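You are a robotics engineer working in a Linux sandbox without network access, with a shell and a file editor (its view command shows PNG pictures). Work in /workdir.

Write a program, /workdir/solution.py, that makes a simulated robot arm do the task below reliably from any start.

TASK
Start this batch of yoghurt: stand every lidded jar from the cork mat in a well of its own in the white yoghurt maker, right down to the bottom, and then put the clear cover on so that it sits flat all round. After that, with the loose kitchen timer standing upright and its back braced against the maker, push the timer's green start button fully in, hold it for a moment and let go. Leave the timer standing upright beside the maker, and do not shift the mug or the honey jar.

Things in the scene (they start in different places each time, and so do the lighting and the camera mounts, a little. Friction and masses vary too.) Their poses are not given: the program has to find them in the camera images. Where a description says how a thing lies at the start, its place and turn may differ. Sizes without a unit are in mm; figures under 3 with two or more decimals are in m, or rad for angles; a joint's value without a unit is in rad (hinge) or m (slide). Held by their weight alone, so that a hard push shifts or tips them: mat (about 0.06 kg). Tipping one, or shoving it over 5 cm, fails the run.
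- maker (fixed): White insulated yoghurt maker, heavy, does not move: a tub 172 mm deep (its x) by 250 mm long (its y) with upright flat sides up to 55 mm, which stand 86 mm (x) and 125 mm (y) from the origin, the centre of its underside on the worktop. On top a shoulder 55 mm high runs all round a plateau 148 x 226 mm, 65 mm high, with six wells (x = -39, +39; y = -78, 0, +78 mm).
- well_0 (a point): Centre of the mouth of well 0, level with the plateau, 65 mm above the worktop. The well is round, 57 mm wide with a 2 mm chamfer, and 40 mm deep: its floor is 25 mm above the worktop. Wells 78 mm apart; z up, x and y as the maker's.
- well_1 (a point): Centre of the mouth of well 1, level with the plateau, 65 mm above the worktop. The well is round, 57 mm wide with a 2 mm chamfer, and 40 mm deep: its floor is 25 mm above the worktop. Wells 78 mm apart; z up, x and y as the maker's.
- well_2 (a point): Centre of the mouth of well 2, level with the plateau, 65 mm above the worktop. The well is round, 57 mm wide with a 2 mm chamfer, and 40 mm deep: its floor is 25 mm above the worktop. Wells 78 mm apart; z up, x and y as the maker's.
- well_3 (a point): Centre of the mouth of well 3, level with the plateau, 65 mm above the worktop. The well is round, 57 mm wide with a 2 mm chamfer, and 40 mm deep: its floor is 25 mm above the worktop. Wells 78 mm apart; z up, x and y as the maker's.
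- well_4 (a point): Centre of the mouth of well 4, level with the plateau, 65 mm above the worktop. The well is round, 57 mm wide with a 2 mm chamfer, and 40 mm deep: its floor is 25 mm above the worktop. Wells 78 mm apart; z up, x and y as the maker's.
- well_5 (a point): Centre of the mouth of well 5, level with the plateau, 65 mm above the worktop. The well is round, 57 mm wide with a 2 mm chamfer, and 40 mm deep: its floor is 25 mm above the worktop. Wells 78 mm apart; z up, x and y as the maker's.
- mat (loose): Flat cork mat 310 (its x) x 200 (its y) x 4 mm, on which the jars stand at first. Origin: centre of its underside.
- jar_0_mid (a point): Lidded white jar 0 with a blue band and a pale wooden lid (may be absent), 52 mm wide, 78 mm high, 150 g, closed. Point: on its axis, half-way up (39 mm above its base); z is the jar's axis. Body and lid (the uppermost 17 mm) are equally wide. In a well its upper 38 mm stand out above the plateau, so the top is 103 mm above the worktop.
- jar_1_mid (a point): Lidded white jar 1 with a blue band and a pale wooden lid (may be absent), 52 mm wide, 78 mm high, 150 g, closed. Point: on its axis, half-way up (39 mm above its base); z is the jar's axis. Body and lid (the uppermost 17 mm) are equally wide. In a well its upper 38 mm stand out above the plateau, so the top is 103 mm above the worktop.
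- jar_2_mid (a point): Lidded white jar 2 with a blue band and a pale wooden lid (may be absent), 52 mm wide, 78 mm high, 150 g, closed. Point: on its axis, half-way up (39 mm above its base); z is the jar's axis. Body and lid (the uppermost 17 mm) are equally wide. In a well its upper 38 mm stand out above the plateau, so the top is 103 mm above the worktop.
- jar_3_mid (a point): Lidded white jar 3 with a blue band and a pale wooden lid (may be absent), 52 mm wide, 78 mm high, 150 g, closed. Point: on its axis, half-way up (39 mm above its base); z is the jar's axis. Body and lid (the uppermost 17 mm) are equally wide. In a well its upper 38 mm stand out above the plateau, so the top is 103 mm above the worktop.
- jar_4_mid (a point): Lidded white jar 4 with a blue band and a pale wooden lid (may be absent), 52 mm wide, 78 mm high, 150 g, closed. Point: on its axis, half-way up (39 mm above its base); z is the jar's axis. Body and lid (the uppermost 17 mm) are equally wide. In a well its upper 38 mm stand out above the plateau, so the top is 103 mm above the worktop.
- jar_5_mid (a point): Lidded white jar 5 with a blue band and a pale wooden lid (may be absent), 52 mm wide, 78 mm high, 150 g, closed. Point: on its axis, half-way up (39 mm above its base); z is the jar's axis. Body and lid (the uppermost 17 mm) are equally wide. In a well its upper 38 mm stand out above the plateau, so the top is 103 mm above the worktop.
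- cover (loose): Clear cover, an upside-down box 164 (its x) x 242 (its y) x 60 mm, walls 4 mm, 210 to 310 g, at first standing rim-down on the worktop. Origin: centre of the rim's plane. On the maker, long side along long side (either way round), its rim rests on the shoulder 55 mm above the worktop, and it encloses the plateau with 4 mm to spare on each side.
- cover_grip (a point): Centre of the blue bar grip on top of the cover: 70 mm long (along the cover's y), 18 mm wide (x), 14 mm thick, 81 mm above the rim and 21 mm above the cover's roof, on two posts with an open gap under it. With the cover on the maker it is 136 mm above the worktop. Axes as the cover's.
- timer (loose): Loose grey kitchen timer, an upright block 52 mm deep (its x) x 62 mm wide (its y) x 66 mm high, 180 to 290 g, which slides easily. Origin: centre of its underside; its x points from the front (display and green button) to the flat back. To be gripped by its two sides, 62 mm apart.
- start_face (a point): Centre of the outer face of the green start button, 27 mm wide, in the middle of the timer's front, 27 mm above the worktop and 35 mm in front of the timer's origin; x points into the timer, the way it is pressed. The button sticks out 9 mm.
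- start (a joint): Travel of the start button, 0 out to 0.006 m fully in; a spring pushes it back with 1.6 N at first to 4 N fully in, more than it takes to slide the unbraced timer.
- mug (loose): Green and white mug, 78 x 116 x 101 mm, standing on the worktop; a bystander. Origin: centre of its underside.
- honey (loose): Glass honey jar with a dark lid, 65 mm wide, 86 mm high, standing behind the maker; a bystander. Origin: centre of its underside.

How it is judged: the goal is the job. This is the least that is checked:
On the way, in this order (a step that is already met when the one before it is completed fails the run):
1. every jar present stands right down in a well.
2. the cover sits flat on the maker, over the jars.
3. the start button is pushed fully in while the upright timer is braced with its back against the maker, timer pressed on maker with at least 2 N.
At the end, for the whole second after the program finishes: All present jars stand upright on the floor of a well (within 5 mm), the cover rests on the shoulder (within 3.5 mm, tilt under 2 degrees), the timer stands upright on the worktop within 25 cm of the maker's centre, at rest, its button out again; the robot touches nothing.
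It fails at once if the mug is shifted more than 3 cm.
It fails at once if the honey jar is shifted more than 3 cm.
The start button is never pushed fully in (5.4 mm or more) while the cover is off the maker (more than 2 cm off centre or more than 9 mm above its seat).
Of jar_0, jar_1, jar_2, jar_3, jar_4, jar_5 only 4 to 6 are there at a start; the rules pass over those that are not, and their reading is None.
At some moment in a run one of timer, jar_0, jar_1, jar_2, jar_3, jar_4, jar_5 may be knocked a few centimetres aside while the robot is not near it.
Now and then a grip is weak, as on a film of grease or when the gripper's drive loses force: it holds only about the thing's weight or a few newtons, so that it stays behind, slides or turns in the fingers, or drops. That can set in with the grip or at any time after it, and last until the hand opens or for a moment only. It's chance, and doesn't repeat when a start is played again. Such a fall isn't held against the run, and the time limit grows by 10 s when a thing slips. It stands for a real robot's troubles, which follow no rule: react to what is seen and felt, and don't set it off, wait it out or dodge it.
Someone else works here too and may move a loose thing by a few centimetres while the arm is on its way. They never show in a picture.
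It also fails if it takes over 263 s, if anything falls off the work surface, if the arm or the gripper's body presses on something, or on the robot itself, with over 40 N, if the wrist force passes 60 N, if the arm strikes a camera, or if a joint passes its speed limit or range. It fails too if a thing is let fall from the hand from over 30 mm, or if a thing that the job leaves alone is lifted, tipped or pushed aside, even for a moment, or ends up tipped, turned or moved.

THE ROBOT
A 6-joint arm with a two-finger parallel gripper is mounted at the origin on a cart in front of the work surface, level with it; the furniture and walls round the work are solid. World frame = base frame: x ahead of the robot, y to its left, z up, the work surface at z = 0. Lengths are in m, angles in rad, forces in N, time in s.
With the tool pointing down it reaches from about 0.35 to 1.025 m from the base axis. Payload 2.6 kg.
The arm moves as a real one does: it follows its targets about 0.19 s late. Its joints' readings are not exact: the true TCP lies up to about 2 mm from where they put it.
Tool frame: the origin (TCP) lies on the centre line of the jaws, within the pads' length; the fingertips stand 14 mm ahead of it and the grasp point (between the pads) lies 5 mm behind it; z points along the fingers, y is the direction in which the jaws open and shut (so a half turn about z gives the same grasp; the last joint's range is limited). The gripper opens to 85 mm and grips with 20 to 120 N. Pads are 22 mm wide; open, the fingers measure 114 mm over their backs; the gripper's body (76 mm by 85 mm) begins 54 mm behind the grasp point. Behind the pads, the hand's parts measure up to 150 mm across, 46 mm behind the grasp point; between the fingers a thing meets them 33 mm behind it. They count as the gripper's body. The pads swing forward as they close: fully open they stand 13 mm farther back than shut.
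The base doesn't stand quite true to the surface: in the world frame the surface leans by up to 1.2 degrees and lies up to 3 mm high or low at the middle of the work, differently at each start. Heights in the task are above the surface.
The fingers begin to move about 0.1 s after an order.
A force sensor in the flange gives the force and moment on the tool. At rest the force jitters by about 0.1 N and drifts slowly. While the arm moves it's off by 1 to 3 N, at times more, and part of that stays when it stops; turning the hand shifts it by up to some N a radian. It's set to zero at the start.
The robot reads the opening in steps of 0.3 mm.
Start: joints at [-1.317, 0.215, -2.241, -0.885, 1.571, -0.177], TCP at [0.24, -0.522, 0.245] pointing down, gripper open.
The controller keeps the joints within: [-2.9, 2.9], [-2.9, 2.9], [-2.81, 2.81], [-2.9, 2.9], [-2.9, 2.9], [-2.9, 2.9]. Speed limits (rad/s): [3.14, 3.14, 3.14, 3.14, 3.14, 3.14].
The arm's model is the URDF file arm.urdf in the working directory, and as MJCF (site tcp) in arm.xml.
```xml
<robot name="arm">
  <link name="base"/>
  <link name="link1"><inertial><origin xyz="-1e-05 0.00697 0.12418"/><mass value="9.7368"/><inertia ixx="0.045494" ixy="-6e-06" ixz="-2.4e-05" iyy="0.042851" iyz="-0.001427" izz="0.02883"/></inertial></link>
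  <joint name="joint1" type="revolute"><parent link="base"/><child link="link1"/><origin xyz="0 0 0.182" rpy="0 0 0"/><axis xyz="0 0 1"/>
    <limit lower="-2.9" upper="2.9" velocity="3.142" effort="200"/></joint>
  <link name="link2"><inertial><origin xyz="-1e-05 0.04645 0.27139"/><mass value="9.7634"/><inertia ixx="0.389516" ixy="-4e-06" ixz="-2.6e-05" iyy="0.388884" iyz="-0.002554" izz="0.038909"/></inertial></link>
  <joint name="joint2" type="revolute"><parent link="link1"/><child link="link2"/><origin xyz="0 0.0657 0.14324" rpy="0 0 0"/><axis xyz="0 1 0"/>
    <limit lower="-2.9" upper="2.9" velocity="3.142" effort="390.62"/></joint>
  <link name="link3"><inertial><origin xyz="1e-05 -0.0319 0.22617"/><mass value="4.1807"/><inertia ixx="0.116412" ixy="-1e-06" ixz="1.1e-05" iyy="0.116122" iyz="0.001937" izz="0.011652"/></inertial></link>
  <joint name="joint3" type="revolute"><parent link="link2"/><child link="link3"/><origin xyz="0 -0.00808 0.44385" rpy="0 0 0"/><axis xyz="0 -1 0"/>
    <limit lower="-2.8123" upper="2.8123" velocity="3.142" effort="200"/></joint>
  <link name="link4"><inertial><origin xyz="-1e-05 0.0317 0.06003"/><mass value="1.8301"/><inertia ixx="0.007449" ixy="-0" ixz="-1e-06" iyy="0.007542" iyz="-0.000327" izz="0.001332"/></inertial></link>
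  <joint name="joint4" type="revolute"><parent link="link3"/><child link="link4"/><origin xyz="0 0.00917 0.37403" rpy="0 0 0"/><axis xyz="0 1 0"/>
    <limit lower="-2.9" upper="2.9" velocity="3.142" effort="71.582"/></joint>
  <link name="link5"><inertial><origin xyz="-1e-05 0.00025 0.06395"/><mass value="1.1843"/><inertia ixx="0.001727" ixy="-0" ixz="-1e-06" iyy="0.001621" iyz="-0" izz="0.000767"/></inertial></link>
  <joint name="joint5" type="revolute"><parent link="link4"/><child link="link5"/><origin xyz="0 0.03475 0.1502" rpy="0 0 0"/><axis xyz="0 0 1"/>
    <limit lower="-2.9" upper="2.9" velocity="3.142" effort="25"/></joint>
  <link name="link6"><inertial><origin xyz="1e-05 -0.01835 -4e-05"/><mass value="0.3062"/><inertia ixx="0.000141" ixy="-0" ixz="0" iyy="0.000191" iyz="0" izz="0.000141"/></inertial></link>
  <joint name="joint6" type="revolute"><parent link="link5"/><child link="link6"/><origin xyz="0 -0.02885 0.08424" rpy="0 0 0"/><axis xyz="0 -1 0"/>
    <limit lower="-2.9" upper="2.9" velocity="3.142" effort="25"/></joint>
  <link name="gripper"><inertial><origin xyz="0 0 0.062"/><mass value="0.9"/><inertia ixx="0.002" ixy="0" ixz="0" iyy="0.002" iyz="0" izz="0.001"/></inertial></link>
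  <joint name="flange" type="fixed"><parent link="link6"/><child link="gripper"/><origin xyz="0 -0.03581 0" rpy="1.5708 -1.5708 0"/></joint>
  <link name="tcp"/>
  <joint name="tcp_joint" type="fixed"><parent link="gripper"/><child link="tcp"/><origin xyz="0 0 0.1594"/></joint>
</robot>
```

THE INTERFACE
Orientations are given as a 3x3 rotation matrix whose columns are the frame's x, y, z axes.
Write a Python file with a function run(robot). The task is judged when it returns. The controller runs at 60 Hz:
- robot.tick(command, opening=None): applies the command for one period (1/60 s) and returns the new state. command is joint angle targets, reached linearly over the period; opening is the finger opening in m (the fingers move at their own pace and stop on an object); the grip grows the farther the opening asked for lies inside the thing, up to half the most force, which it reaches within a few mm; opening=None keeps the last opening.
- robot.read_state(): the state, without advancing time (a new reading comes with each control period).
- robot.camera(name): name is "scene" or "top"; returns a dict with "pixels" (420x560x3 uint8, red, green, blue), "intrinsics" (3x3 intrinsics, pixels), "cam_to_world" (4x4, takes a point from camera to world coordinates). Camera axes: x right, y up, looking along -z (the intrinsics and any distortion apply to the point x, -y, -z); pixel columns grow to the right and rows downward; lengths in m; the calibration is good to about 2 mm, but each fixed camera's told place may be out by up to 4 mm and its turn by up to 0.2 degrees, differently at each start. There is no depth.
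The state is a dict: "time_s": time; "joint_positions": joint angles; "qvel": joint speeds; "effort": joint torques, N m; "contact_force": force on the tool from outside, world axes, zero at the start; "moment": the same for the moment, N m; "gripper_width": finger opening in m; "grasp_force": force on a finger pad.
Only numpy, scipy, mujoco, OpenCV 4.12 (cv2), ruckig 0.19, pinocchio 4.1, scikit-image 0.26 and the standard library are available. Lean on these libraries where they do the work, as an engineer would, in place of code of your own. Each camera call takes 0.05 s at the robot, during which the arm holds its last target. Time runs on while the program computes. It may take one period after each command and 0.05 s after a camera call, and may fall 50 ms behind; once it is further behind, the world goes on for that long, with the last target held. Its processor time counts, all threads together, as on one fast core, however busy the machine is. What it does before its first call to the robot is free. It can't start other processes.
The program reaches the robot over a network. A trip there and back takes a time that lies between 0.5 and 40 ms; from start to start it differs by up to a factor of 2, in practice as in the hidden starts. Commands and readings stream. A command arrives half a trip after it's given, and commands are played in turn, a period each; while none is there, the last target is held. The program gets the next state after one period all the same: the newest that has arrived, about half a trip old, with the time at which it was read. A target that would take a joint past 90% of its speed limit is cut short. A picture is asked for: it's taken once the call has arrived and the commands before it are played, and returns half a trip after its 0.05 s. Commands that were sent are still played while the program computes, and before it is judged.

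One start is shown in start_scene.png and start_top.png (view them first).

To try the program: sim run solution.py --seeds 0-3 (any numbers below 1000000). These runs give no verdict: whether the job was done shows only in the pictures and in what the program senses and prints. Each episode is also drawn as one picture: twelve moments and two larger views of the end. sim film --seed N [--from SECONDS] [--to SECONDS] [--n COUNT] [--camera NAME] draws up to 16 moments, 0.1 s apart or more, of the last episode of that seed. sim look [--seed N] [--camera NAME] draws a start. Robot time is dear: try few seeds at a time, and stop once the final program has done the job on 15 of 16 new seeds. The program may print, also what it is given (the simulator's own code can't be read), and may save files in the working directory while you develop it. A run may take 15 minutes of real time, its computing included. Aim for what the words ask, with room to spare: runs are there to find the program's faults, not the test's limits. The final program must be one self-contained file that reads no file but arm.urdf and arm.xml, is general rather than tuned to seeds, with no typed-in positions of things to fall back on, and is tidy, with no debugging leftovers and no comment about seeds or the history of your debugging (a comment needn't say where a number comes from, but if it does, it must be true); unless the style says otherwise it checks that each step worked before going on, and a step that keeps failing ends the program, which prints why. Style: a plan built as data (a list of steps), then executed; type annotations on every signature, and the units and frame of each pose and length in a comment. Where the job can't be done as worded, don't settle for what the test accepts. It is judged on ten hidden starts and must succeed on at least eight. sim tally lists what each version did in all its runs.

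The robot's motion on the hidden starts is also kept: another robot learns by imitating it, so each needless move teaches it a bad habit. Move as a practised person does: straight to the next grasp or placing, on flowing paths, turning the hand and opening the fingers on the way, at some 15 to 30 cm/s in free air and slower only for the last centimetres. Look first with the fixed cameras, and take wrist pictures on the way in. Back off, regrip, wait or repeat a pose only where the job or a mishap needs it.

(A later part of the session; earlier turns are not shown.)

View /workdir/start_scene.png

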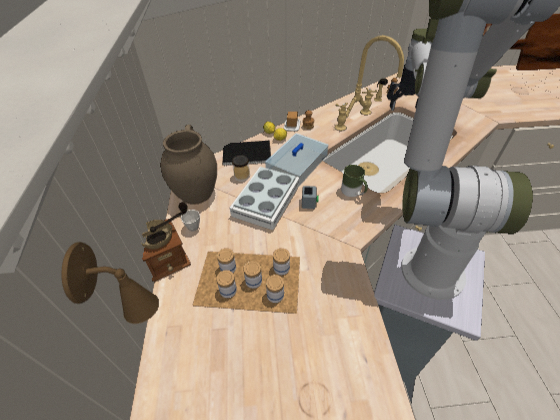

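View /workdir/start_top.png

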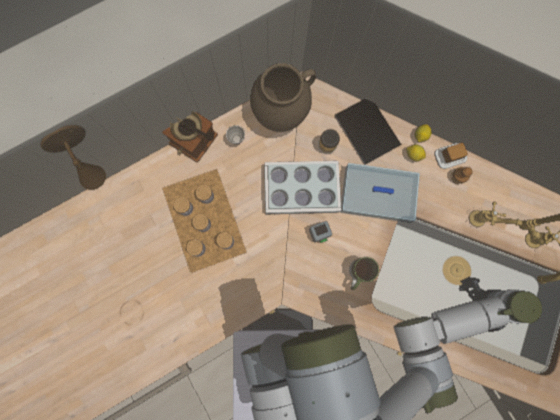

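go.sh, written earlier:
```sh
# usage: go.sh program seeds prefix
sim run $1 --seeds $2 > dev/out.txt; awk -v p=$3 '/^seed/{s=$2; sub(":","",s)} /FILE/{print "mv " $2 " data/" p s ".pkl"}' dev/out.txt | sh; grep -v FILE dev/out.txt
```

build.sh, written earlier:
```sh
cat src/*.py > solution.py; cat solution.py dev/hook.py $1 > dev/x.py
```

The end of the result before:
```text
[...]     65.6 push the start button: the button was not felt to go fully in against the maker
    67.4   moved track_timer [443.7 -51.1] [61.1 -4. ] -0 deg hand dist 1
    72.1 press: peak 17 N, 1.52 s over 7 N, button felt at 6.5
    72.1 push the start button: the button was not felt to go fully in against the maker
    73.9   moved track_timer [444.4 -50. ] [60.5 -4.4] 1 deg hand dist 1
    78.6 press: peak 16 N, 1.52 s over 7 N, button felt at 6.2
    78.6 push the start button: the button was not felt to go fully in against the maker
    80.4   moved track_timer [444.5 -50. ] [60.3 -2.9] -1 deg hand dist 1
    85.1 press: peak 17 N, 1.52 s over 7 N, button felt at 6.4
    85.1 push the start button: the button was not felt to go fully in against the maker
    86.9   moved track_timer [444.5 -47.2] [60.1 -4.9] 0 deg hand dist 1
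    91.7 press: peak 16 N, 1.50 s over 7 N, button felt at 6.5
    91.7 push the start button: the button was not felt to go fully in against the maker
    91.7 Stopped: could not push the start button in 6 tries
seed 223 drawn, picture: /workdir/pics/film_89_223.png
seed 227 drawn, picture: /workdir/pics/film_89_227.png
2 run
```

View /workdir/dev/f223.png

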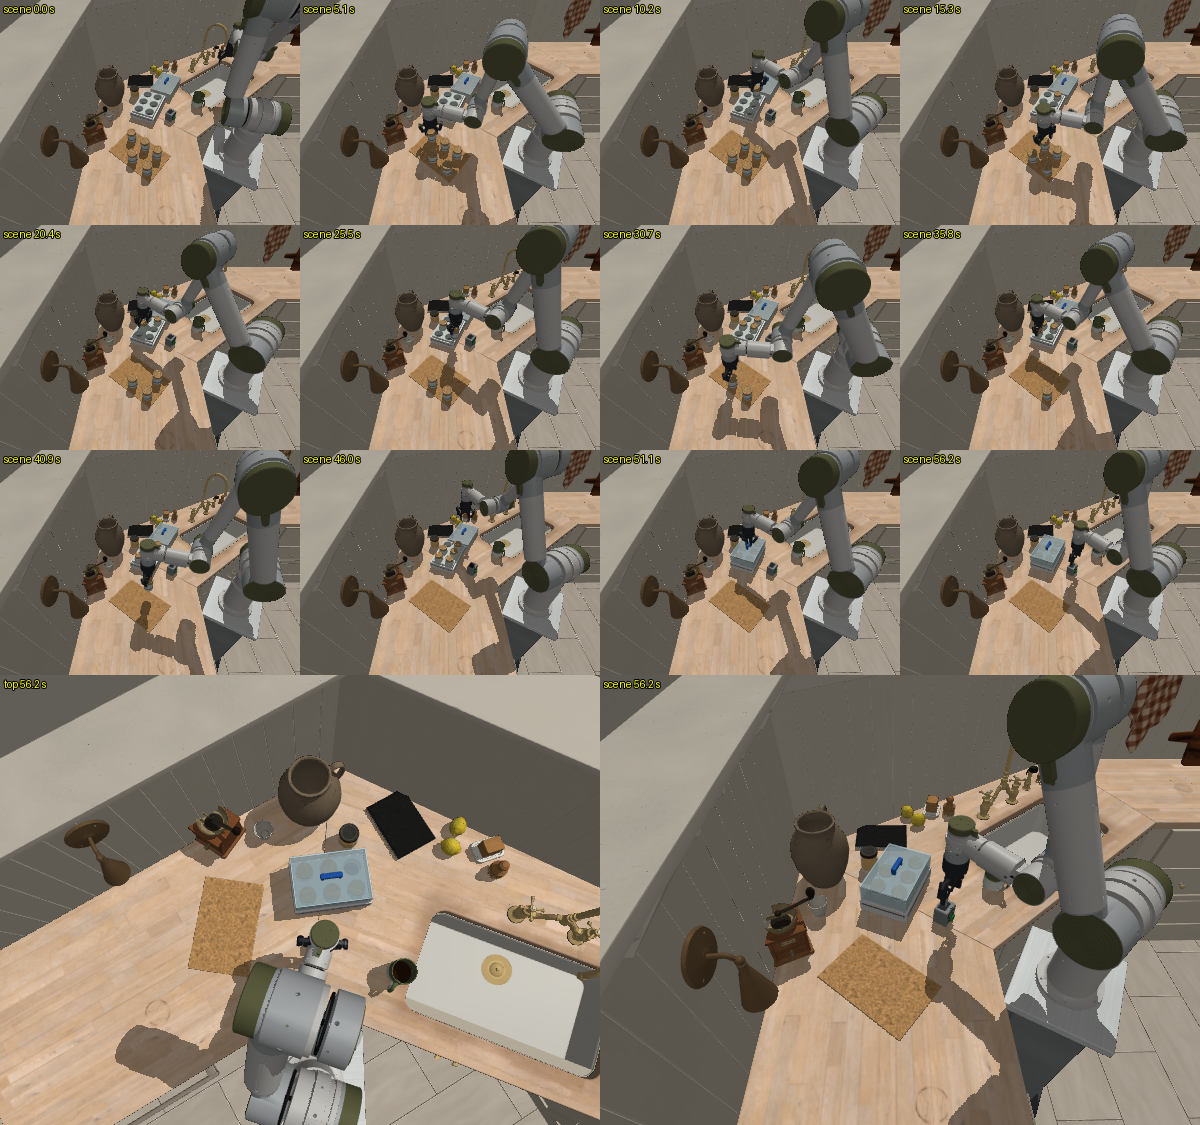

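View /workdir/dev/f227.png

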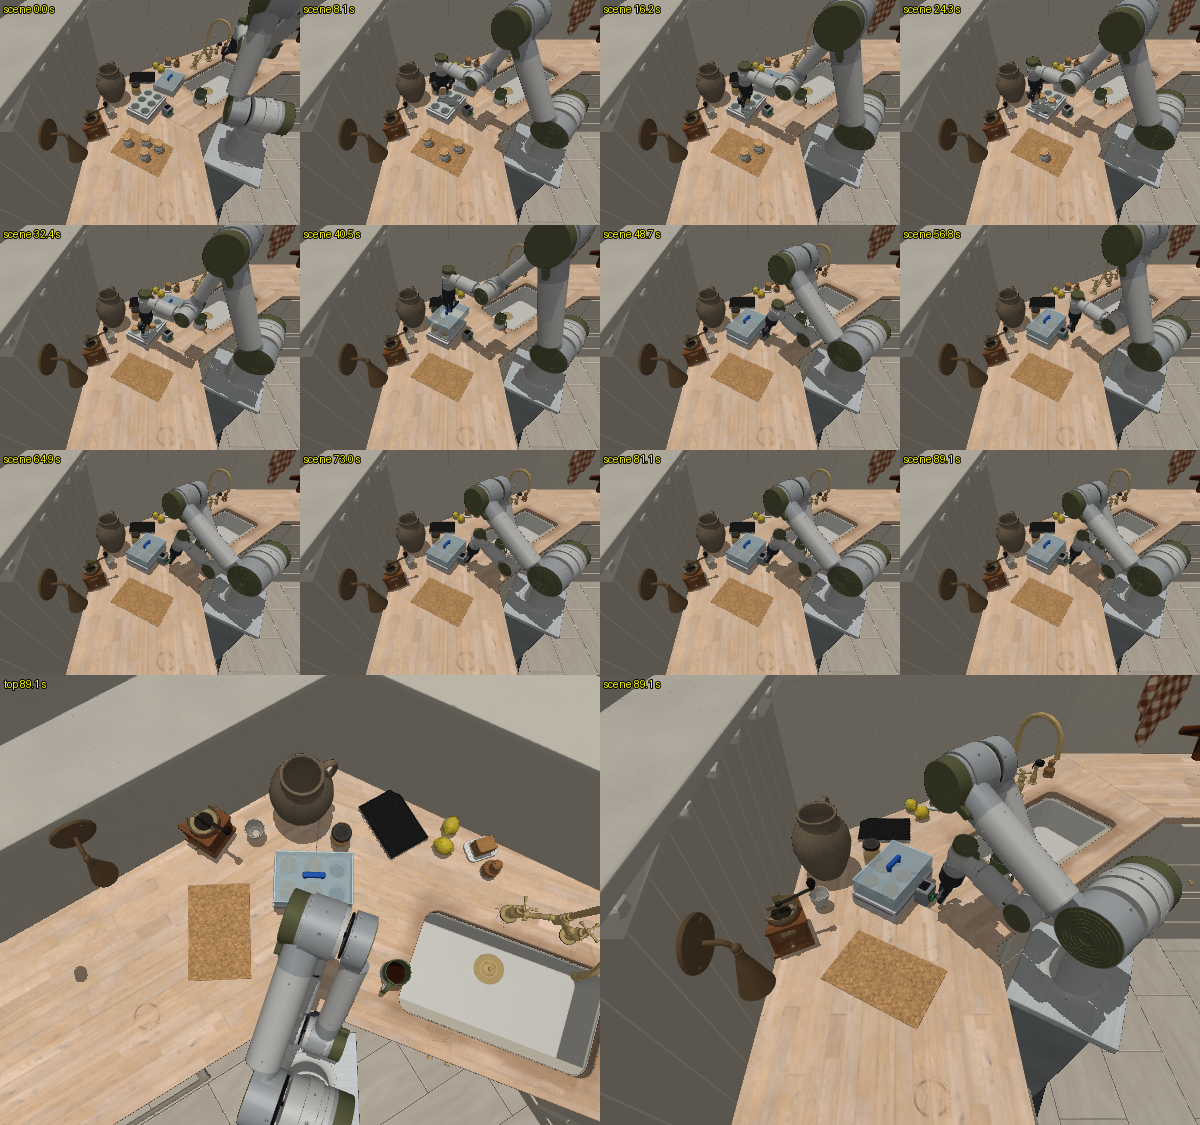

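```bash
cd /workdir && cat > dev/t28.py <<'EOF'
exec(open('dev/lib.py').read())
np.set_printoptions(precision=2)
L,S=pickle.load(open(f'data/{sys.argv[1]}.pkl','rb')); EV=S[-1]
k=pickle.loads(EV[0][1]); print(np.array(k['jars'])[:,:2]*1e3,k['worktop']*1e3)
for e in EV:
    if e[0]=='grasp':
        print('grasp',e[1],'%.1f'%(e[3]*1e3),e[4][:3]*1e3,np.degrees(e[4][3]))
        R=[l for l in L if e[1]-.35<l[1]['time_s']<e[1]]
        print('  w',' '.join('%5.1f'%(l[1]['gripper_width']*1e3) for l in R)); print('  g',' '.join('%5.2f'%(l[1]['grasp_force']) for l in R)); print('  m',' '.join('%5.2f'%(l[6][3:]@rotation(l[3])[:,0]) for l in R))
EOF
python dev/t28.py v227; cat > dev/t29.py <<'EOF'
exec(open('dev/lib.py').read())
K,L,S,R=load('v223'); print(K.maker,K.timer,K.mug)
A=Arm(R,mujoco.MjModel.from_xml_path('arm.xml'),K.worktop); A.model.opt.timestep
import __main__; JOINT_RANGE[:]=9
for z in (.05,.08,.11,.14,.18):
  for lean in (0,.2,-.2):
    print(z,lean,[A.joints_for(pose_at((r,-.03,z),0,-lean),np.array([0,.4,-2.2,-1,1.57,0]))[2].round(2).item() for r in (.36,.38,.40,.42,.44,.46)])
EOF
python dev/t29.py; grep -n -A3 "<geom" arm.xml | head -30
```

```text
[[390.47 222.97]
 [433.31 307.34]
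 [471.37 226.26]
 [565.93 277.42]] [ 0.    0.    2.28  0.    4.99 13.3 ]
grasp 4.95 -0.3 [471.97 226.38  62.92] -47.71970951330123
  w  63.3  62.2  61.5  60.7  60.0  59.2  58.5  57.5  56.7  55.9  55.2  54.4  53.7  52.7  51.9  51.4  50.9  50.7  50.7  50.7
  g  0.00  0.00  0.00  0.00  0.00  0.00  0.00  0.00  0.00  0.00  0.00  0.00  0.00  0.00  0.71 23.05 46.12 62.27 62.41 62.69
  m  0.02  0.03  0.05  0.05  0.04  0.04  0.04  0.03  0.03  0.02  0.02  0.02  0.02  0.02 -0.06 -0.05 -0.13 -0.07 -0.25 -0.34
grasp 14.6417 4.3 [566.84 278.01  63.  ] -17.709550936774793
  w  63.3  62.2  61.5  60.7  60.0  59.2  58.5  57.5  56.7  55.9  55.2  54.4  53.7  52.7  51.9  51.4  50.9  50.7  50.7  50.7
  g  0.00  0.00  0.00  0.00  0.19  0.23  0.00  0.00  0.00  0.00  0.00  0.00  0.00  0.00  0.75 23.33 46.60 62.36 62.35 62.44
  m  0.00  0.00  0.00 -0.00  0.01  0.04  0.06  0.08  0.07  0.09  0.09  0.08  0.08  0.08  0.04  0.04  0.00  0.03  0.01 -0.01
grasp 22.1667 -1.5 [388.29 227.99  62.98] -2.721896278712105
  w  64.0  63.3  62.2  61.5  60.7  60.0  59.2  58.5  57.5  56.7  55.9  55.2  54.4  53.7  52.7  51.9  51.4  50.9  50.7  50.7  50.7
  g  0.00  0.00  0.00  0.00  0.00  0.00  0.00  0.00  0.00  0.00  0.00  0.00  0.21  0.24  0.00  0.96 22.84 45.74 62.20 62.20 62.29
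  m  0.00  0.00  0.00 -0.00 -0.01 -0.01 -0.01 -0.01 -0.01 -0.01 -0.01 -0.01 -0.05 -0.08 -0.10 -0.09 -0.07 -0.12 -0.10 -0.12 -0.13
grasp 29.7917 -0.3 [431.95 311.32  62.8 ] -2.7225426350224105
  w  64.0  63.3  62.2  61.5  60.7  60.0  59.2  58.5  57.5  56.7  55.9  55.2  54.4  53.7  52.7  51.9  51.4  50.9  50.7  50.7  50.7
  g  0.00  0.00  0.00  0.00  0.00  0.00  0.00  0.00  0.00  0.00  0.00  0.00  0.00  0.00  0.00  0.97 23.36 46.56 62.33 62.32 62.40
  m -0.01 -0.00  0.00  0.00 -0.00 -0.00 -0.00  0.00 -0.00 -0.00 -0.00 -0.00 -0.00 -0.00 -0.00 -0.04 -0.05 -0.09 -0.05 -0.08 -0.12
grasp 38.1833 0.0 [ 568.03 -337.33   81.47] -89.87982206481611
  w  29.5  28.5  27.7  27.0  26.2  25.5  24.4  23.7  22.9  22.2  21.4  20.7  19.7  18.9  18.1  17.6  17.1  16.9  16.9  16.9
  g  0.00  0.00  0.00  0.00  0.00  0.00  0.00  0.00  0.00  0.00  0.00  0.00  0.00  0.00  0.04 18.89 39.66 58.55 58.93 59.26
  m  0.05  0.05  0.04  0.04  0.04  0.03  0.02  0.02  0.02  0.03  0.02  0.02  0.02  0.02  0.02  0.03 -0.02 -0.03 -0.12 -0.17
grasp 42.2667 7.8 [ 557.91 -335.13   81.39] -89.72376143478208
  w  29.5  28.5  27.7  27.0  26.2  25.5  24.4  23.7  22.9  22.2  21.4  20.7  19.7  18.9  18.1  17.6  17.1  16.9  16.9  16.9
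  g  0.00  0.00  0.00  0.00  0.00  0.00  0.00  0.00  0.00  0.00  0.00  0.00  0.00  0.00  1.32 19.30 39.36 58.57 58.76 59.04
  m  0.07  0.06  0.06  0.06  0.07  0.07  0.06  0.06  0.06  0.06  0.05  0.06  0.06  0.06 -0.05 -0.04 -0.04  0.04 -0.01 -0.07
grasp 51.2167 1.0 [463.08 -52.8   51.2 ] -16.643020407556236
  w  74.1  73.1  72.3  71.6  70.8  70.1  69.0  68.3  67.5  66.8  66.0  65.3  64.3  63.5  62.7  62.0  61.5  61.2  61.0  61.0
  g  0.00  0.00  0.00  0.00  0.00  0.00  0.00  0.00  0.00  0.00  0.00  0.00  0.00  0.08  0.46  4.08 31.54 56.63 64.95 65.02
  m -0.00 -0.00 -0.00 -0.00  0.00  0.01  0.01  0.01  0.00  0.00  0.00  0.00  0.00  0.05  0.09  0.11  0.10  0.09  0.13  0.18
[ 0.618 -0.063  0.     0.12   0.     0.   ] [ 0.446 -0.058  0.    -0.12  -0.     0.   ] [ 0.33  -0.274  0.     0.     0.     0.   ]
0.05 0 [-2.89, -2.84, -2.78, -2.73, -2.68, -2.62]
0.05 0.2 [-2.9, -2.86, -2.81, -2.77, -2.72, -2.68]
0.05 -0.2 [-2.78, -2.73, -2.67, -2.62, -2.56, -2.51]
0.08 0 [-2.92, -2.86, -2.8, -2.75, -2.69, -2.64]
0.08 0.2 [-2.97, -2.92, -2.87, -2.82, -2.76, -2.71]
0.08 -0.2 [-2.78, -2.73, -2.67, -2.62, -2.56, -2.51]
0.11 0 [-2.93, -2.87, -2.81, -2.75, -2.7, -2.64]
0.11 0.2 [-3.05, -2.97, -2.91, -2.85, -2.79, -2.74]
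0.11 -0.2 [-2.77, -2.71, -2.66, -2.61, -2.55, -2.5]
0.14 0 [-2.91, -2.85, -2.8, -2.74, -2.69, -2.63]
Traceback (most recent call last):
  File "/workdir/dev/t29.py", line 7, in <module>
    print(z,lean,[A.joints_for(pose_at((r,-.03,z),0,-lean),np.array([0,.4,-2.2,-1,1.57,0]))[2].round(2).item() for r in (.36,.38,.40,.42,.44,.46)])
                  ~~~~~~~~~~~~~~~~~~~~~~~~~~~~~~~~~~~~~~~~~~~~~~~~~~~~~~~~~~~~~~~~~~~~~~~~~^^^
TypeError: 'NoneType' object is not subscriptable
```

```bash
cd /workdir && cat > dev/e14.py <<'EOF'
import sys; sys.path.insert(0,'dev')
from sub import sub
H,V,A,J='src/1_head.py','src/2_vision.py','src/3_arm.py','src/4_job.py'
sub(A,'''JOINT_RANGE = np.array([2.8, 2.8, 2.78, 2.8, 2.8, 2.8])  # rad
''','''JOINT_RANGE, RANGE_MARGIN = 2.79, 0.025  # rad; plans keep the margin inside the range
''',
'''        if self.joints_for(pose, np.array([bearing, 0.4, -2.2, -1.0, np.pi / 2, bearing - pose[3]])) is None:
''','''        joints = self.joints_for(pose, np.array([bearing, 0.4, -2.2, -1.0, np.pi / 2, bearing - pose[3]]))
        if joints is None or np.abs(joints).max() > JOINT_RANGE - RANGE_MARGIN:
''')
sub(J,('    def withdraw(self)','    # jars'),'''    def withdraw(self) -> None:
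        """Lift the hand clear of the timer, turning it upright if the arm's range allows."""
        arm = self.arm
        raised = at_height(arm.goal, max(arm.goal[2], TIMER_HEIGHT + FINGERTIP + HEADROOM))
        upright = pose_at(raised[:3], raised[3])
        arm.go(upright if arm.reaches(upright) else raised)
        arm.settle()

''',
('    def jar_grasp(self','    def slanted_move('),'''    def jar_grasp(self, jar: Array) -> tuple[float, Array]:
        """Cost and hand pose of the best grasp of a jar from its lid: clear of the others, with
        little turning, and leaning outwards if the jar is too near the base for an upright hand."""
        solids = [solid for solid in self.kitchen.solids(jar) if solid.distance(jar[:3]) < 0.1]
        outline, options = hand_outline(JAR_OPENING), []
        lean = 0.22 if np.hypot(*jar[:2]) < UPRIGHT_REACH else 0.0
        for turn in np.radians(np.arange(-90, 90, 15)):
            hand = compose(jar, pose_at((JAR_GRIP + 0.012 * lean) * UP, self.kitchen.maker[3] + turn - jar[3], lean))
            tight = max(0.0, 0.014 - clearance(outer(hand, outline), solids))
            beyond = lean > 0 and not self.arm.reaches(at_height(hand, 0.11))
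            options.append((300 * tight + 10 * beyond + 0.3 * (abs(turn) + abs(hand[3] - self.arm.goal[3])), hand))
        return min(options, key=lambda option: option[0])

''',
('''        self.come_down(self.jar_grasp(jar)[1], seen)
''','    def choose_well'),'''        hand = self.jar_grasp(jar)[1]
        self.come_down(hand, seen)
        arm.grasp(2 * JAR_RADIUS)
        if on_worktop(jar):
            kitchen.calibrate(jar, arm.pose)
        along, _, up = inner(arm.pose, jar[:3])
        return compose(pose_at((0, 0, 0), 0.0, relative(jar, hand)[4]), pose_at((-along, 0.0, -up)))

''',
('    def correct(self','        gain = '),'''    def calibrate(self, jar: Array, hand: Array) -> None:
        """Look at a jar that the jaws of a hand with this pose have centred. If it seems off their
        centre, that is the cameras' error along the jaws: shift them and all they have shown."""
        found, support = fit([self.look("scene")], jar, jar_model, SLIDE)
        direction = rotation(hand)[:, 1]
        error = (hand[:3] - found[:3]) @ direction
        if support < 0.3 or abs(error) > 0.01:
            return
''',
'''        """Look for the timer afresh; returns whether it was seen standing upright."""
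        return self.track_timer(self.look("scene")) or self.track_timer(self.look("top"))
''','''        """Look for the timer afresh; returns whether it was seen standing upright."""
        top = self.look("top")
        found, support = find_timer(top, pose_at(find_button(top), self.timer[3]), 0.05)
        if support:
            self.timer[:] = found
        return self.track_timer(self.look("scene")) or support > 0
''',
'''BAR_VIEW = ''','''UPRIGHT_REACH = 0.425  # m from the base axis: any nearer, an upright hand folds the elbow too far
BAR_VIEW = ''',
'''PRESS_GAP, PRESS''','''FETCH_GRIPS = [(-0.2, 0.008, 0.05), (-0.4, 0.0, 0.048)]  # likewise, for a timer that is too near the base
PRESS_GAP, PRESS''',
'self.reach_over(self.bar_grasp(), BAR_OPENING, 0.0)','self.reach_over(self.bar_grasp(), BAR_OPENING, 0.0, BAR_VIEW)',
'''        kitchen.timer[:2] = arm.goal[:2]
''','','''        arm, kitchen = self.arm, self.kitchen
        self.free_hand()
        self.withdraw()
''','''        kitchen = self.kitchen
        self.free_hand()
        self.withdraw()
''',
'abs(depth - BUTTON_TRAVEL) > 0.006','abs(depth - BUTTON_TRAVEL) > 0.010',
'lined_up = braced[:3] - 0.035 * heading','lined_up = braced[:3] - 0.04 * heading',
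('    def timer_move(self','    def regain_timer('),'''    def timer_move(self) -> tuple[list[Array], list[Array]]:
        """The shortest clear way to brace the timer that the arm can follow, as the timer's poses
        and the hand's, from the grasp on. From too near the base it only leads out to the maker."""
        arm, kitchen = self.arm, self.kitchen
        solids, outline = kitchen.solids(kitchen.timer), hand_outline(TIMER_OPENING)
        block = grid((0, 0), TIMER_HALF, 0.026, 0.02).reshape(-1, 3)
        options = []
        for route, (lean, forward, up) in product(self.timer_routes(), TIMER_GRIPS + FETCH_GRIPS):
            if lean < 0 and np.hypot(*route[0][:2]) > np.hypot(*route[-2][:2]) - 0.01:
                continue
            grip = pose_at((-forward, 0, up), 0.0, -lean)
            hand = outer(grip, outline)
            poses = np.vstack([np.linspace(*pair, 5) for pair in zip(route[:-2], route[1:-1])])
            way = route[:-1] if lean < 0 else route
            swept = np.vstack([*(outer(pose, np.vstack([hand, block])) for pose in poses), outer(way[-1], hand)])
            cost = (500 * max(0.0, 0.008 - clearance(swept, solids)) + abs(lean - TIMER_GRIPS[0][0]) + (lean < 0)
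                    + 5 * sum(apart(*pair) for pair in zip(route, route[1:])) + 0.3 * abs(route[-1][3] - route[0][3]))
            for flip in (-np.pi, 0.0, np.pi):
                yaw, flipped = wrap(route[0][3]) + flip, compose(grip, pose_at((0, 0, 0), flip))
                options.append((cost + 0.3 * abs(yaw - arm.goal[3]), way, poses, route[-1], flipped, yaw))
        for _, way, poses, braced, grip, yaw in sorted(options, key=lambda option: option[0]):
            def hand_for(timer: Array, hand: Array) -> Array:
                """A hand pose, its yaw counted on from the grasp as far as the timer has turned."""
                return self.facing(hand, yaw + timer[3] - way[0][3])
            hands = [hand_for(timer, compose(timer, grip)) for timer in way]
            needed = [*(at_height(hands[0], z) for z in (0.11, 0.16)), hands[-1],
                      hand_for(braced, self.pressing_pose(braced, PRESS_GAP, grip[3])),
                      *(hand_for(timer, compose(timer, grip)) for timer in poses)]
            if all(arm.reaches(hand, solids) for hand in needed):
                return way, hands
        raise Mishap("the timer cannot be brought to the maker within the arm's range")

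    def take_timer(self) -> tuple[list[Array], list[Array]]:
        """Grasp the timer by its sides. Returns the way planned for it, as timer_move does."""
        arm, kitchen = self.arm, self.kitchen
        if apart(arm.goal, kitchen.timer) < 0.02 and arm.goal[2] < TIMER_HEIGHT:  # it is between the fingers
            way, hands = self.timer_move()
            arm.go(hands[0])
        else:
            kitchen.track_timer(kitchen.look("scene"))
            planned, (way, hands) = kitchen.timer.copy(), self.timer_move()
            if apart(arm.goal, kitchen.maker) < 0.05:
                arm.go(at_height(arm.goal, SHOULDER + BAR_MIDDLE + FINGERTIP + HEADROOM), 0.012)
            self.reach_over(hands[0], TIMER_OPENING, 0.02)
            seen = self.last_look(kitchen.track_timer)
            if (kitchen.timer != planned).any():
                way, hands = self.timer_move()
            room = clearance(outer(hands[0], hand_outline(TIMER_OPENING)), kitchen.solids(kitchen.timer))
            self.come_down(hands[0], seen and room > 0.003)
        arm.grasp(2 * TIMER_HALF[1])
        return way, hands

    def brace_timer(self) -> None:
        """Stand the timer with its back against the maker, or before it if that needs another grasp."""
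        arm, kitchen = self.arm, self.kitchen
        way, hands = self.take_timer()
        bracing = kitchen.braced(way[-1])
        arm.go(moved(arm.goal, 0.012 * UP), 0.005)
        for timer, hand in zip(way[1:], hands[1:-1] if bracing else hands[1:]):
            arm.go(moved(hand, 0.012 * UP), 0.025, 0.2)
            kitchen.timer[:] = timer
        arm.finish_turn(0.03)
        inward = heading(way[-1][3])
        arm.go(moved(hands[-1], 0.004 * UP - 0.007 * bracing * inward), 0.001)
        if bracing and not arm.feel(moved(arm.goal, 0.018 * inward), 0.015, 3.0):
            raise Mishap("the timer does not meet the maker")
        arm.feel(moved(arm.goal, -0.009 * UP), 0.015, 4.0)
        arm.release(TIMER_OPENING)
        kitchen.timer[:] = way[-1]

''',
'''    def timer_braced(self) -> bool:
        """Whether the timer stands with its back on one of the maker's sides."""
        back = outer(self.timer,''','''    def braced(self, timer: Array) -> bool:
        """Whether a timer with this pose has its back on one of the maker's sides."""
        back = outer(timer,''','kitchen.timer_braced','partial(kitchen.braced, kitchen.timer)')
sub(A,('    def grasp(self','    def release('),'''    def grasp(self, width: float) -> None:
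        """Close gently on a thing of this width (m), which slides it to the middle of the jaws."""
        self.run_until()
        for _ in range(100):
            self.opening = max(self.opening - 0.0008, width - SQUEEZE)
            self.tick()
            self.touching = self.touching or self.state["grasp_force"] > 0.05
            if self.state["grasp_force"] > FIRM_GRIP or self.state["gripper_width"] < width - 0.006:
                break
        self.opening = width - SQUEEZE
        self.wait(0.05)
        felt, self.touching = self.touching, False
        if not felt or abs(self.state["gripper_width"] - width) > 0.005:
            raise Mishap("the fingers did not close on the thing")
        self.held, self.faltered, self.empty_ticks = width, False, 0

''')
sub('dev/hook.py',"wrapm(Kitchen,'correct',lambda s,r,d,e:ROW.append('e%.1f@%.0f'%(e*1e3,np.degrees(np.arctan2(d[1],d[0])-np.pi/2))))",
'''_cal=Kitchen.calibrate
def cal(s,jar,hand):
    j=jar.copy(); m=s.maker.copy(); c=s.cameras['scene']; c0=Camera(c.intrinsics,c.eye.copy(),c.axes); _cal(s,jar,hand)
    f,q=fit([View(c0,SHOTS[-1][2]['pixels'].astype(np.float32))],j,jar_model,SLIDE); R=rotation(hand); EV.append(('cal',j,hand.copy(),c0.eye,len(SHOTS)-1))
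    ROW.append('e%.1f (along %.1f) s%.2f @%.0f shift'%(1e3*(hand-f)[:3]@R[:,1],1e3*(f-j)[:3]@R[:,0],q,np.degrees(hand[3]))+str((s.maker-m)[:2]*1e3))
Kitchen.calibrate=cal''',
"'grip',fmt(relative(r[1],r[0][-1])),len(r[0]),fmt(relative(s.kitchen.maker,r[1]))","'grip',fmt(relative(r[0][-1],r[1][-1])),len(r[0]),fmt(relative(s.kitchen.maker,r[0][-1]))",
"'seat',r,","'seat',r if np.ndim(r)==0 else r[1],")
EOF
python dev/e14.py; sh dev/build.sh; python -m pyflakes solution.py; awk 'length>120{print FILENAME": "FNR": "length}' src/*.py
cat > dev/t30.py <<'EOF'
exec(open('dev/lib.py').read())
M=mujoco.MjModel.from_xml_path('arm.xml'); rng=np.random.default_rng(0); C=Counter(); T=[]
for i in range(40):
    d=pickle.load(open(f'data/s{i}.pkl','rb')); c=Cook(Fake(d),M); K=c.kitchen; t0=K.timer.copy()
    K.filled=list(range(len(K.jars))); K.jars=[]; K.cover[:]=at_height(K.maker,SHOULDER)
    for k in range(9):
        K.timer[:]=t0; c.arm.goal=pose_at(K.maker[:3]+.136*UP,K.maker[3]+(np.pi/2 if (i+k)%2 else -np.pi/2))
        if k: K.timer[:3]+=rng.uniform(.03,.06)*heading(k*np.pi/4); K.timer[3]+=rng.normal(0,.15)
        if clearance(outer(K.timer,grid((0,0),TIMER_HALF,.026,.02).reshape(-1,3)),K.solids(K.timer))<0: continue
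        seq=[]; st=relative(K.maker,K.timer); r=np.hypot(*K.timer[:2])
        try:
            while not K.braced(K.timer) and len(seq)<3:
                t=time.time(); way,h=c.timer_move(); T.append(time.time()-t); g=relative(way[0],h[0]); room=min(clearance(outer(x,hand_outline(.08)),K.solids(K.timer)) for x in h)
                seq.append((round(tilt(h[0])*np.sign(-(rotation(h[0])[:,2]@heading(way[0][3]))),1).item(),len(way),'tight' if room<.002 else '')); K.timer[:]=way[-1]; c.arm.goal=h[-1]
                if room<.002: print(i,k,st[:4],'room',room)
        except Mishap as e: seq.append('FAIL'); print(i,k,'r',r,st[:4],seq)
        C[(k>0,*seq)]+=1
for k,v in sorted(C.items(),key=str): print(k,v)
print(np.mean(T),max(T))
EOF
python dev/t30.py | tail -60
```

```text
3 1 [-0.136  0.084  0.    -1.221] room -0.004495891498367571
3 3 [-0.199  0.103  0.    -1.32 ] room 0.0018991231316550505
3 4 [-0.2    0.063  0.    -1.359] room 0.0018991231316550367
3 7 [-0.131  0.031  0.    -1.593] room -0.01584399193287389
3 8 [-0.127  0.061  0.    -1.492] room -0.018637324459490748
4 1 [-0.136  0.023  0.     0.884] room 0.0013476374325228219
5 1 [-0.134 -0.023  0.     1.609] room -0.013620235358673627
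5 7 [-0.145 -0.083  0.     1.544] room -0.009000000000000001
12 7 [-0.15   0.129  0.    -2.007] room -0.003989200661844633
14 4 r 0.37440396159963296 [-0.227  0.177  0.    -1.544] ['FAIL']
16 3 r 0.3866751454914172 [-0.168 -0.162  0.     1.321] ['FAIL']
16 4 r 0.3816418855717028 [-0.182 -0.201  0.     1.297] ['FAIL']
18 2 [-0.11  -0.176  0.     1.288] room -0.0032661501123803782
18 3 r 0.38226655535572424 [-0.139 -0.191  0.     1.352] ['FAIL']
18 4 r 0.3854547317019175 [-0.146 -0.224  0.     1.273] ['FAIL']
21 1 [-0.132 -0.036  0.     1.056] room -0.009000000000000001
21 7 [-0.13  -0.104  0.     1.231] room 6.056554558482585e-05
26 2 [-0.138 -0.087  0.     0.319] room 0.0003679669200070054
27 2 [-0.138 -0.132  0.     1.829] room -0.0013237914655708088
27 5 [-0.174 -0.22   0.     1.934] room -0.010870390613045358
27 6 [-0.132 -0.221  0.     2.015] room 0.001764766101034182
32 5 [-0.115 -0.229  0.     1.853] room -0.0017433296142920773
32 6 [-0.089 -0.246  0.     1.812] room -0.0022615140871315234
33 1 [-0.154 -0.042  0.     1.424] room -0.0005521287807396663
33 4 [-0.235 -0.091  0.     1.328] room 0.001899123131654995
33 8 [-0.141 -0.083  0.     1.419] room -0.009000000000000001
35 8 [-0.088 -0.16   0.    -0.09 ] room -0.003396244365622858
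38 4 [-0.201 -0.193  0.     1.384] room -0.0013596921949537433
(False, (0.0, 3, '')) 10
(False, (0.2, 3, '')) 29
(False, (0.4, 4, '')) 1
(True, 'FAIL') 5
(True, (-0.2, 2, ''), (0.0, 3, '')) 10
(True, (-0.2, 2, ''), (0.2, 3, '')) 26
(True, (-0.2, 2, 'tight'), (0.2, 3, '')) 1
(True, (-0.2, 3, ''), (0.2, 3, '')) 3
(True, (-0.2, 3, 'tight'), (0.2, 3, '')) 1
(True, (-0.4, 2, 'tight'), (0.2, 3, '')) 3
(True, (-0.4, 3, 'tight'), (0.2, 3, '')) 2
(True, (0.0, 3, '')) 53
(True, (0.0, 3, 'tight')) 5
(True, (0.0, 4, 'tight')) 4
(True, (0.2, 3, '')) 168
(True, (0.2, 3, 'tight')) 1
(True, (0.2, 4, '')) 4
(True, (0.2, 4, 'tight')) 1
(True, (0.4, 3, '')) 3
(True, (0.4, 3, 'tight')) 3
(True, (0.4, 4, '')) 1
(True, (0.4, 4, 'tight')) 2
0.0576422328341861 0.1932826042175293
```

```bash
cd /workdir && sh dev/go.sh dev/x.py 223,227,203 v
```

```text
seed 223: ran (65.09 s, 0.39 s of it while the program computed)
  peaks (forces smoothed over 0.04 s; joint_speed as a share of its limit): {'wrist_N': 27.09, 'joint_speed': 0.6}; upsets: ['cover was moved 23 mm at 7.3 s', 'timer knocked at 34.3 s']
  printed:
    0.0 jars 5 tilt [-0.3  0.1] maker [618.  -62.7]
    9.1 e-0.2 (along 0.2) s0.80 @-53 shift[-0.2 -0.1] seat True [-0.1 -0.1  1.4] 
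    16.9 e-1.3 (along 0.6) s0.66 @-38 shift[ 0.4 -1.3] seat True [ 0.4 -0.2  2.8] 
    24.6 e-0.8 (along 0.4) s0.63 @-23 shift[ 0.5 -0.7] seat True [ 0.1 -0.1  7.9] FALTERED
    32.4 e1.1 (along 0.5) s0.63 @-8 shift[-0.7  0.7] seat True [ 0.1 -0.1  2.3] 
    40.5 e0.5 (along 0.8) s0.52 @7 shift[-0.3  0.2] seat True [ 0.3 -0.1  2.7] 
    40.7   moved track_cover [ 609.1 -336.5] [13.8 14.9] 1 deg hand dist 348
    48.7 seat True [ 1.2 -0.3  2.8] FALTERED
    48.9   moved track_timer [445.7 -59.1] [-22.8  25.5] 1 deg hand dist 172
    48.9   timer (-190 53 0|-12 -0 0) grip (-8 0 50|-0 11 0) 2 (-152 50 0|0 -0 0)
    54.1   timer (-152 50 0|0 -0 0) grip (-15 0 55|-0 -0 0) 3 (-112 50 0|0 -0 0)
    62.3 press: peak 17 N, 1.53 s over 7 N, button felt at 10.0
    63.7 The yoghurt maker is loaded, covered and started.
seed 227: ran (53.6 s, 0.35 s of it while the program computed)
  peaks (forces smoothed over 0.04 s; joint_speed as a share of its limit): {'wrist_N': 19.82, 'joint_speed': 0.6}; upsets: ['jar_3 knocked at 33.7 s', 'cover was moved 24 mm at 34.0 s']
  printed:
    0.0 jars 4 tilt [0.3 0.8] maker [619.6 -38. ]
    9.0 e5.8 (along -0.5) s0.67 @-48 shift[3.9 3.5] seat True [ 0.1 -0.4 -0.2] 
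    16.6 e-0.2 (along -0.1) s0.71 @-18 shift[ 0.2 -0.2] seat True [ 0.  -0.4 -1.1] 
    24.2 e0.2 (along 0.0) s0.59 @-3 shift[-0.1  0.1] seat True [ 0.5 -0.6  0.4] 
    31.8 e0.3 (along -0.2) s0.66 @-3 shift[-0.1  0.1] seat True [ 0.1 -0.5 -0.5] 
    34.2   moved track_cover [ 597.  -343.8] [-23.7   6.3] -1 deg hand dist 53
    40.1 seat True [ 0.7 -0.1  1.1] 
    40.4   timer (-147 -28 0|-14 -0 0) grip (-8 0 50|0 -11 0) 3 (-112 -28 0|0 -0 0)
    50.9 press: peak 16 N, 1.52 s over 7 N, button felt at -5.6
    52.2 The yoghurt maker is loaded, covered and started.
seed 203: ran (74.55 s, 0.38 s of it while the program computed)
  peaks (forces smoothed over 0.04 s; joint_speed as a share of its limit): {'wrist_N': 19.18, 'joint_speed': 0.6}; upsets: ['jar_5 knocked at 13.7 s', 'cover was moved 23 mm at 55.4 s']
  printed:
    0.0 jars 6 tilt [-0.1 -0.4] maker [616.8 -20.6]
    10.2 e-0.6 (along 0.9) s0.60 @-6 shift[-0.1 -0.6] seat True [ 0.7 -0.3  2.1] 
    18.7 e0.2 (along 0.5) s0.54 @-6 shift[0.  0.1] seat True [ 0.5 -0.2  2.3] 
    18.9   moved track_jars [501.5 483.7] [-45.9  -5.2] 0 deg hand dist 583
    27.2 e0.1 (along 0.3) s0.64 @-6 shift[0. 0.] seat True [0.5 0.  1.5] 
    36.0 e0.7 (along 0.3) s0.44 @-6 shift[0.  0.2] seat True [0.6 0.1 2.7] FALTERED
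    44.5 e2.4 (along 0.8) s0.50 @24 shift[-3.1  0.4] seat True [ 0.4 -0.1  1.7] 
    53.0 e0.5 (along 0.5) s0.65 @-6 shift[0.1 0.1] seat True [ 0.1 -0.   1.3] 
    55.4   moved track_cover [ 583.4 -335.7] [-11.1  18.8] -1 deg hand dist 55
    61.2 seat True [ 0.7  0.  -0.4] 
    61.4   timer (-155 26 0|-49 -0 0) grip (-8 -0 50|-0 -11 0) 3 (-112 26 0|-0 -0 0)
    71.8 press: peak 17 N, 1.53 s over 7 N, button felt at 6.3
    73.1 The yoghurt maker is loaded, covered and started.
seed 203 drawn, picture: /workdir/pics/film_92_203.png
seed 223 drawn, picture: /workdir/pics/film_92_223.png
seed 227 drawn, picture: /workdir/pics/film_92_227.png
3 run
```

```bash
cd /workdir && cat > dev/e15.py <<'EOF'
import sys; sys.path.insert(0,'dev')
from sub import sub
J='src/4_job.py'
sub(J,('    def calibrate(self','    def well(self'),'''    def calibrate(self, thing: Array, model: Model, hand: Array) -> None:
        """Look at a thing that the jaws of a hand with this pose have centred. If it seems off their
        centre, that is mostly the cameras' error along the jaws: shift them and all they have shown."""
        found, support = fit([self.look("scene")], thing, model, SLIDE)
        jaws = rotation(hand)[:, 1]
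        error = (hand[:3] - found[:3]) @ jaws
        if support > 0.35 and abs(error) < 0.01:
            eyes = [camera.eye for camera in self.cameras.values()]
            for place in [self.maker, self.cover, self.timer, *self.jars, *eyes]:
                place[:2] += 0.8 * error * jaws[:2]

''',
'''        self.doubt = np.eye(2) * 0.003 ** 2  # m^2: covariance of the cameras' common level error
''','',
'kitchen.calibrate(jar, arm.pose)','kitchen.calibrate(jar, jar_model, arm.pose)',
'''        arm.grasp(BAR_WIDTH)
''','''        arm.grasp(BAR_WIDTH)
        if on_worktop(cover):
            kitchen.calibrate(cover, bar_model, arm.pose)
''')
sub('dev/hook.py','def cal(s,jar,hand)','def cal(s,jar,model,hand)','_cal(s,jar,hand)','_cal(s,jar,model,hand)','j,jar_model,SLIDE); R','j,model,SLIDE); R')
EOF
python dev/e15.py; sh dev/build.sh; python -m pyflakes solution.py; python dev/t27.py v223 v227;  sh dev/go.sh dev/x.py 216,227,230,231 v
```

View /workdir/dev/z.png

```text
seed 216: ran (59.25 s, 0.31 s of it while the program computed)
  peaks (forces smoothed over 0.04 s; joint_speed as a share of its limit): {'wrist_N': 54.97, 'joint_speed': 0.6}; upsets: ['jar_5 knocked at 17.1 s', 'cover was moved 17 mm at 33.8 s']
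  printed:
    0.0 jars 4 tilt [ 0.4 -0.2] maker [635.6 -30.1]
    8.8 e-0.3 (along 0.2) s0.67 @-28 shift[-0.1 -0.2] seat True [ 0.3 -0.1  1.7] 
    16.1 e0.1 (along 0.6) s0.66 @-28 shift[0. 0.] seat True [ 0.5 -0.1  2. ] 
    18.2   moved track_jars [485.3 328. ] [17.  39.8] 0 deg hand dist 79
    24.2 e0.7 (along 0.8) s0.62 @-13 shift[0.1 0.6] seat True [ 0.7 -0.   2.2] 
    32.1 e0.1 (along 0.5) s0.56 @2 shift[-0.  0.] seat True [0.3 0.  2.3] 
    34.5   moved track_cover [ 577.1 -356. ] [14.6  8.3] -0 deg hand dist 52
    40.4 e1.4 (along 1.8) s0.46 @-82 shift[1.1 0.2] seat True [ 1.2 -0.1 -1.5] 
    40.6   timer (-187 7 0|-13 -0 0) grip (-15 -0 55|0 -0 0) 3 (-112 7 0|-0 -0 0)
    46.8 brace the timer: the timer does not meet the maker
    48.5   unseen track_timer
    56.5 press: peak 16 N, 1.53 s over 7 N, button felt at 6.4
    57.9 The yoghurt maker is loaded, covered and started.
seed 227: ran (53.48 s, 0.31 s of it while the program computed)
  peaks (forces smoothed over 0.04 s; joint_speed as a share of its limit): {'wrist_N': 21.4, 'joint_speed': 0.6}; upsets: ['jar_3 knocked at 33.7 s', 'cover was moved 24 mm at 34.0 s']
  printed:
    0.0 jars 4 tilt [0.3 0.8] maker [619.6 -38. ]
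    9.0 e5.8 (along -0.5) s0.67 @-48 shift[3.5 3.1] seat True [ 0.2 -0.4 -0.2] 
    16.6 e0.2 (along -0.0) s0.69 @-18 shift[0.1 0.2] seat True [ 0.  -0.4 -1.1] 
    24.2 e0.1 (along -0.1) s0.58 @-3 shift[0.  0.1] seat True [ 0.5 -0.6  0.4] 
    31.8 e0.5 (along -0.2) s0.64 @-3 shift[0.  0.4] seat True [ 0.2 -0.4 -0.5] 
    34.2   moved track_cover [ 596.8 -343.6] [-23.7   6.1] -1 deg hand dist 53
    40.2 e2.9 (along 2.6) s0.58 @-90 shift[2.3 0. ] seat True [ 0.7 -0.1  1.1] 
    40.4   timer (-147 -28 0|-14 -0 0) grip (-8 0 50|0 -11 0) 3 (-112 -28 0|0 -0 0)
    50.7 press: peak 17 N, 1.55 s over 7 N, button felt at -11.9
    52.1 The yoghurt maker is loaded, covered and started.
seed 230: ran (69.72 s, 0.38 s of it while the program computed)
  peaks (forces smoothed over 0.04 s; joint_speed as a share of its limit): {'wrist_N': 21.26, 'joint_speed': 0.56}
  printed:
    0.0 jars 5 tilt [-0.6  0.3] maker [638.6  52.8]
    9.3 e-0.4 (along -0.5) s0.57 @-65 shift[-0.3 -0.1] seat True [ 0.2 -0.3  1. ] 
    17.1 e-1.2 (along -0.5) s0.58 @-35 shift[-0.6 -0.8] seat True [-0.1 -0.2  0.3] 
    24.9 e-0.7 (along 0.5) s0.55 @-5 shift[-0.  -0.5] seat True [ 0.  -0.2  2.4] 
    29.1 load jar 4: the thing slipped from the hand
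    35.7 e-0.3 (along 0.2) s0.50 @10 shift[ 0.  -0.2] e-0.2 (along -0.0) s0.48 @10 shift[ 0.  -0.1] seat True [ 0.1 -0.1  1.6] 
    43.4 e0.1 (along 0.4) s0.58 @10 shift[-0.   0.1] seat True [-0.  -0.1  1.8] 
    48.6 put the cover on: the thing slipped from the hand
    49.7   unseen track_cover
    56.3 e-3.7 (along -0.1) s0.39 @102 shift[2.9 0.6] e-1.0 (along 1.1) s0.37 @102 shift[0.8 0.2] seat True [ 0.4 -0.1 -0.4] 
    56.5   timer (-186 -78 0|60 -0 0) grip (-8 0 50|0 -11 0) 3 (-112 -70 0|-0 -0 0)
    67.0 press: peak 16 N, 1.53 s over 7 N, button felt at 6.3
    68.3 The yoghurt maker is loaded, covered and started.
seed 231: ran (61.08 s, 0.32 s of it while the program computed)
  peaks (forces smoothed over 0.04 s; joint_speed as a share of its limit): {'wrist_N': 18.92, 'joint_speed': 0.6}; upsets: ['cover was moved 26 mm at 6.9 s', 'jar_2 knocked at 32.9 s']
  printed:
    0.0 jars 5 tilt [-0.1 -0.6] maker [629.1 -25.5]
    8.6 e-1.7 (along 0.3) s0.78 @-62 shift[-1.2 -0.6] seat True [ 0.2 -0.1  6.3] FALTERED
    16.3 e1.0 (along 0.3) s0.72 @-47 shift[0.6 0.6] seat True [ 0.4 -0.2 -0.4] 
    24.0 e-0.2 (along 0.1) s0.81 @-47 shift[-0.1 -0.1] seat True [-0.1  0.  -0.6] 
    31.5 e0.1 (along -0.3) s0.69 @-47 shift[0.1 0.1] seat True [ 0.1 -0.  -0.2] 
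    33.5   moved track_jars [501.  319.9] [-42.7 -51.6] 0 deg hand dist 76
    39.0 e2.0 (along 1.3) s0.63 @-17 shift[0.5 1.5] seat True [ 0.2 -0.2  4.6] FALTERED
    39.2   moved track_cover [ 615.2 -344.5] [ 11.1 -21.6] 2 deg hand dist 400
    47.4 e-1.9 (along 2.2) s0.59 @-90 shift[-1.5 -0. ] seat True [ 1.1 -0.1  0.2] 
    47.6   timer (-167 -46 0|17 -0 0) grip (-8 0 50|0 -11 0) 3 (-112 -46 0|-0 -0 0)
    58.4 press: peak 16 N, 1.53 s over 7 N, button felt at 6.4
    59.7 The yoghurt maker is loaded, covered and started.
seed 216 drawn, picture: /workdir/pics/film_96_216.png
seed 227 drawn, picture: /workdir/pics/film_96_227.png
seed 230 drawn, picture: /workdir/pics/film_96_230.png
seed 231 drawn, picture: /workdir/pics/film_96_231.png
4 run
```

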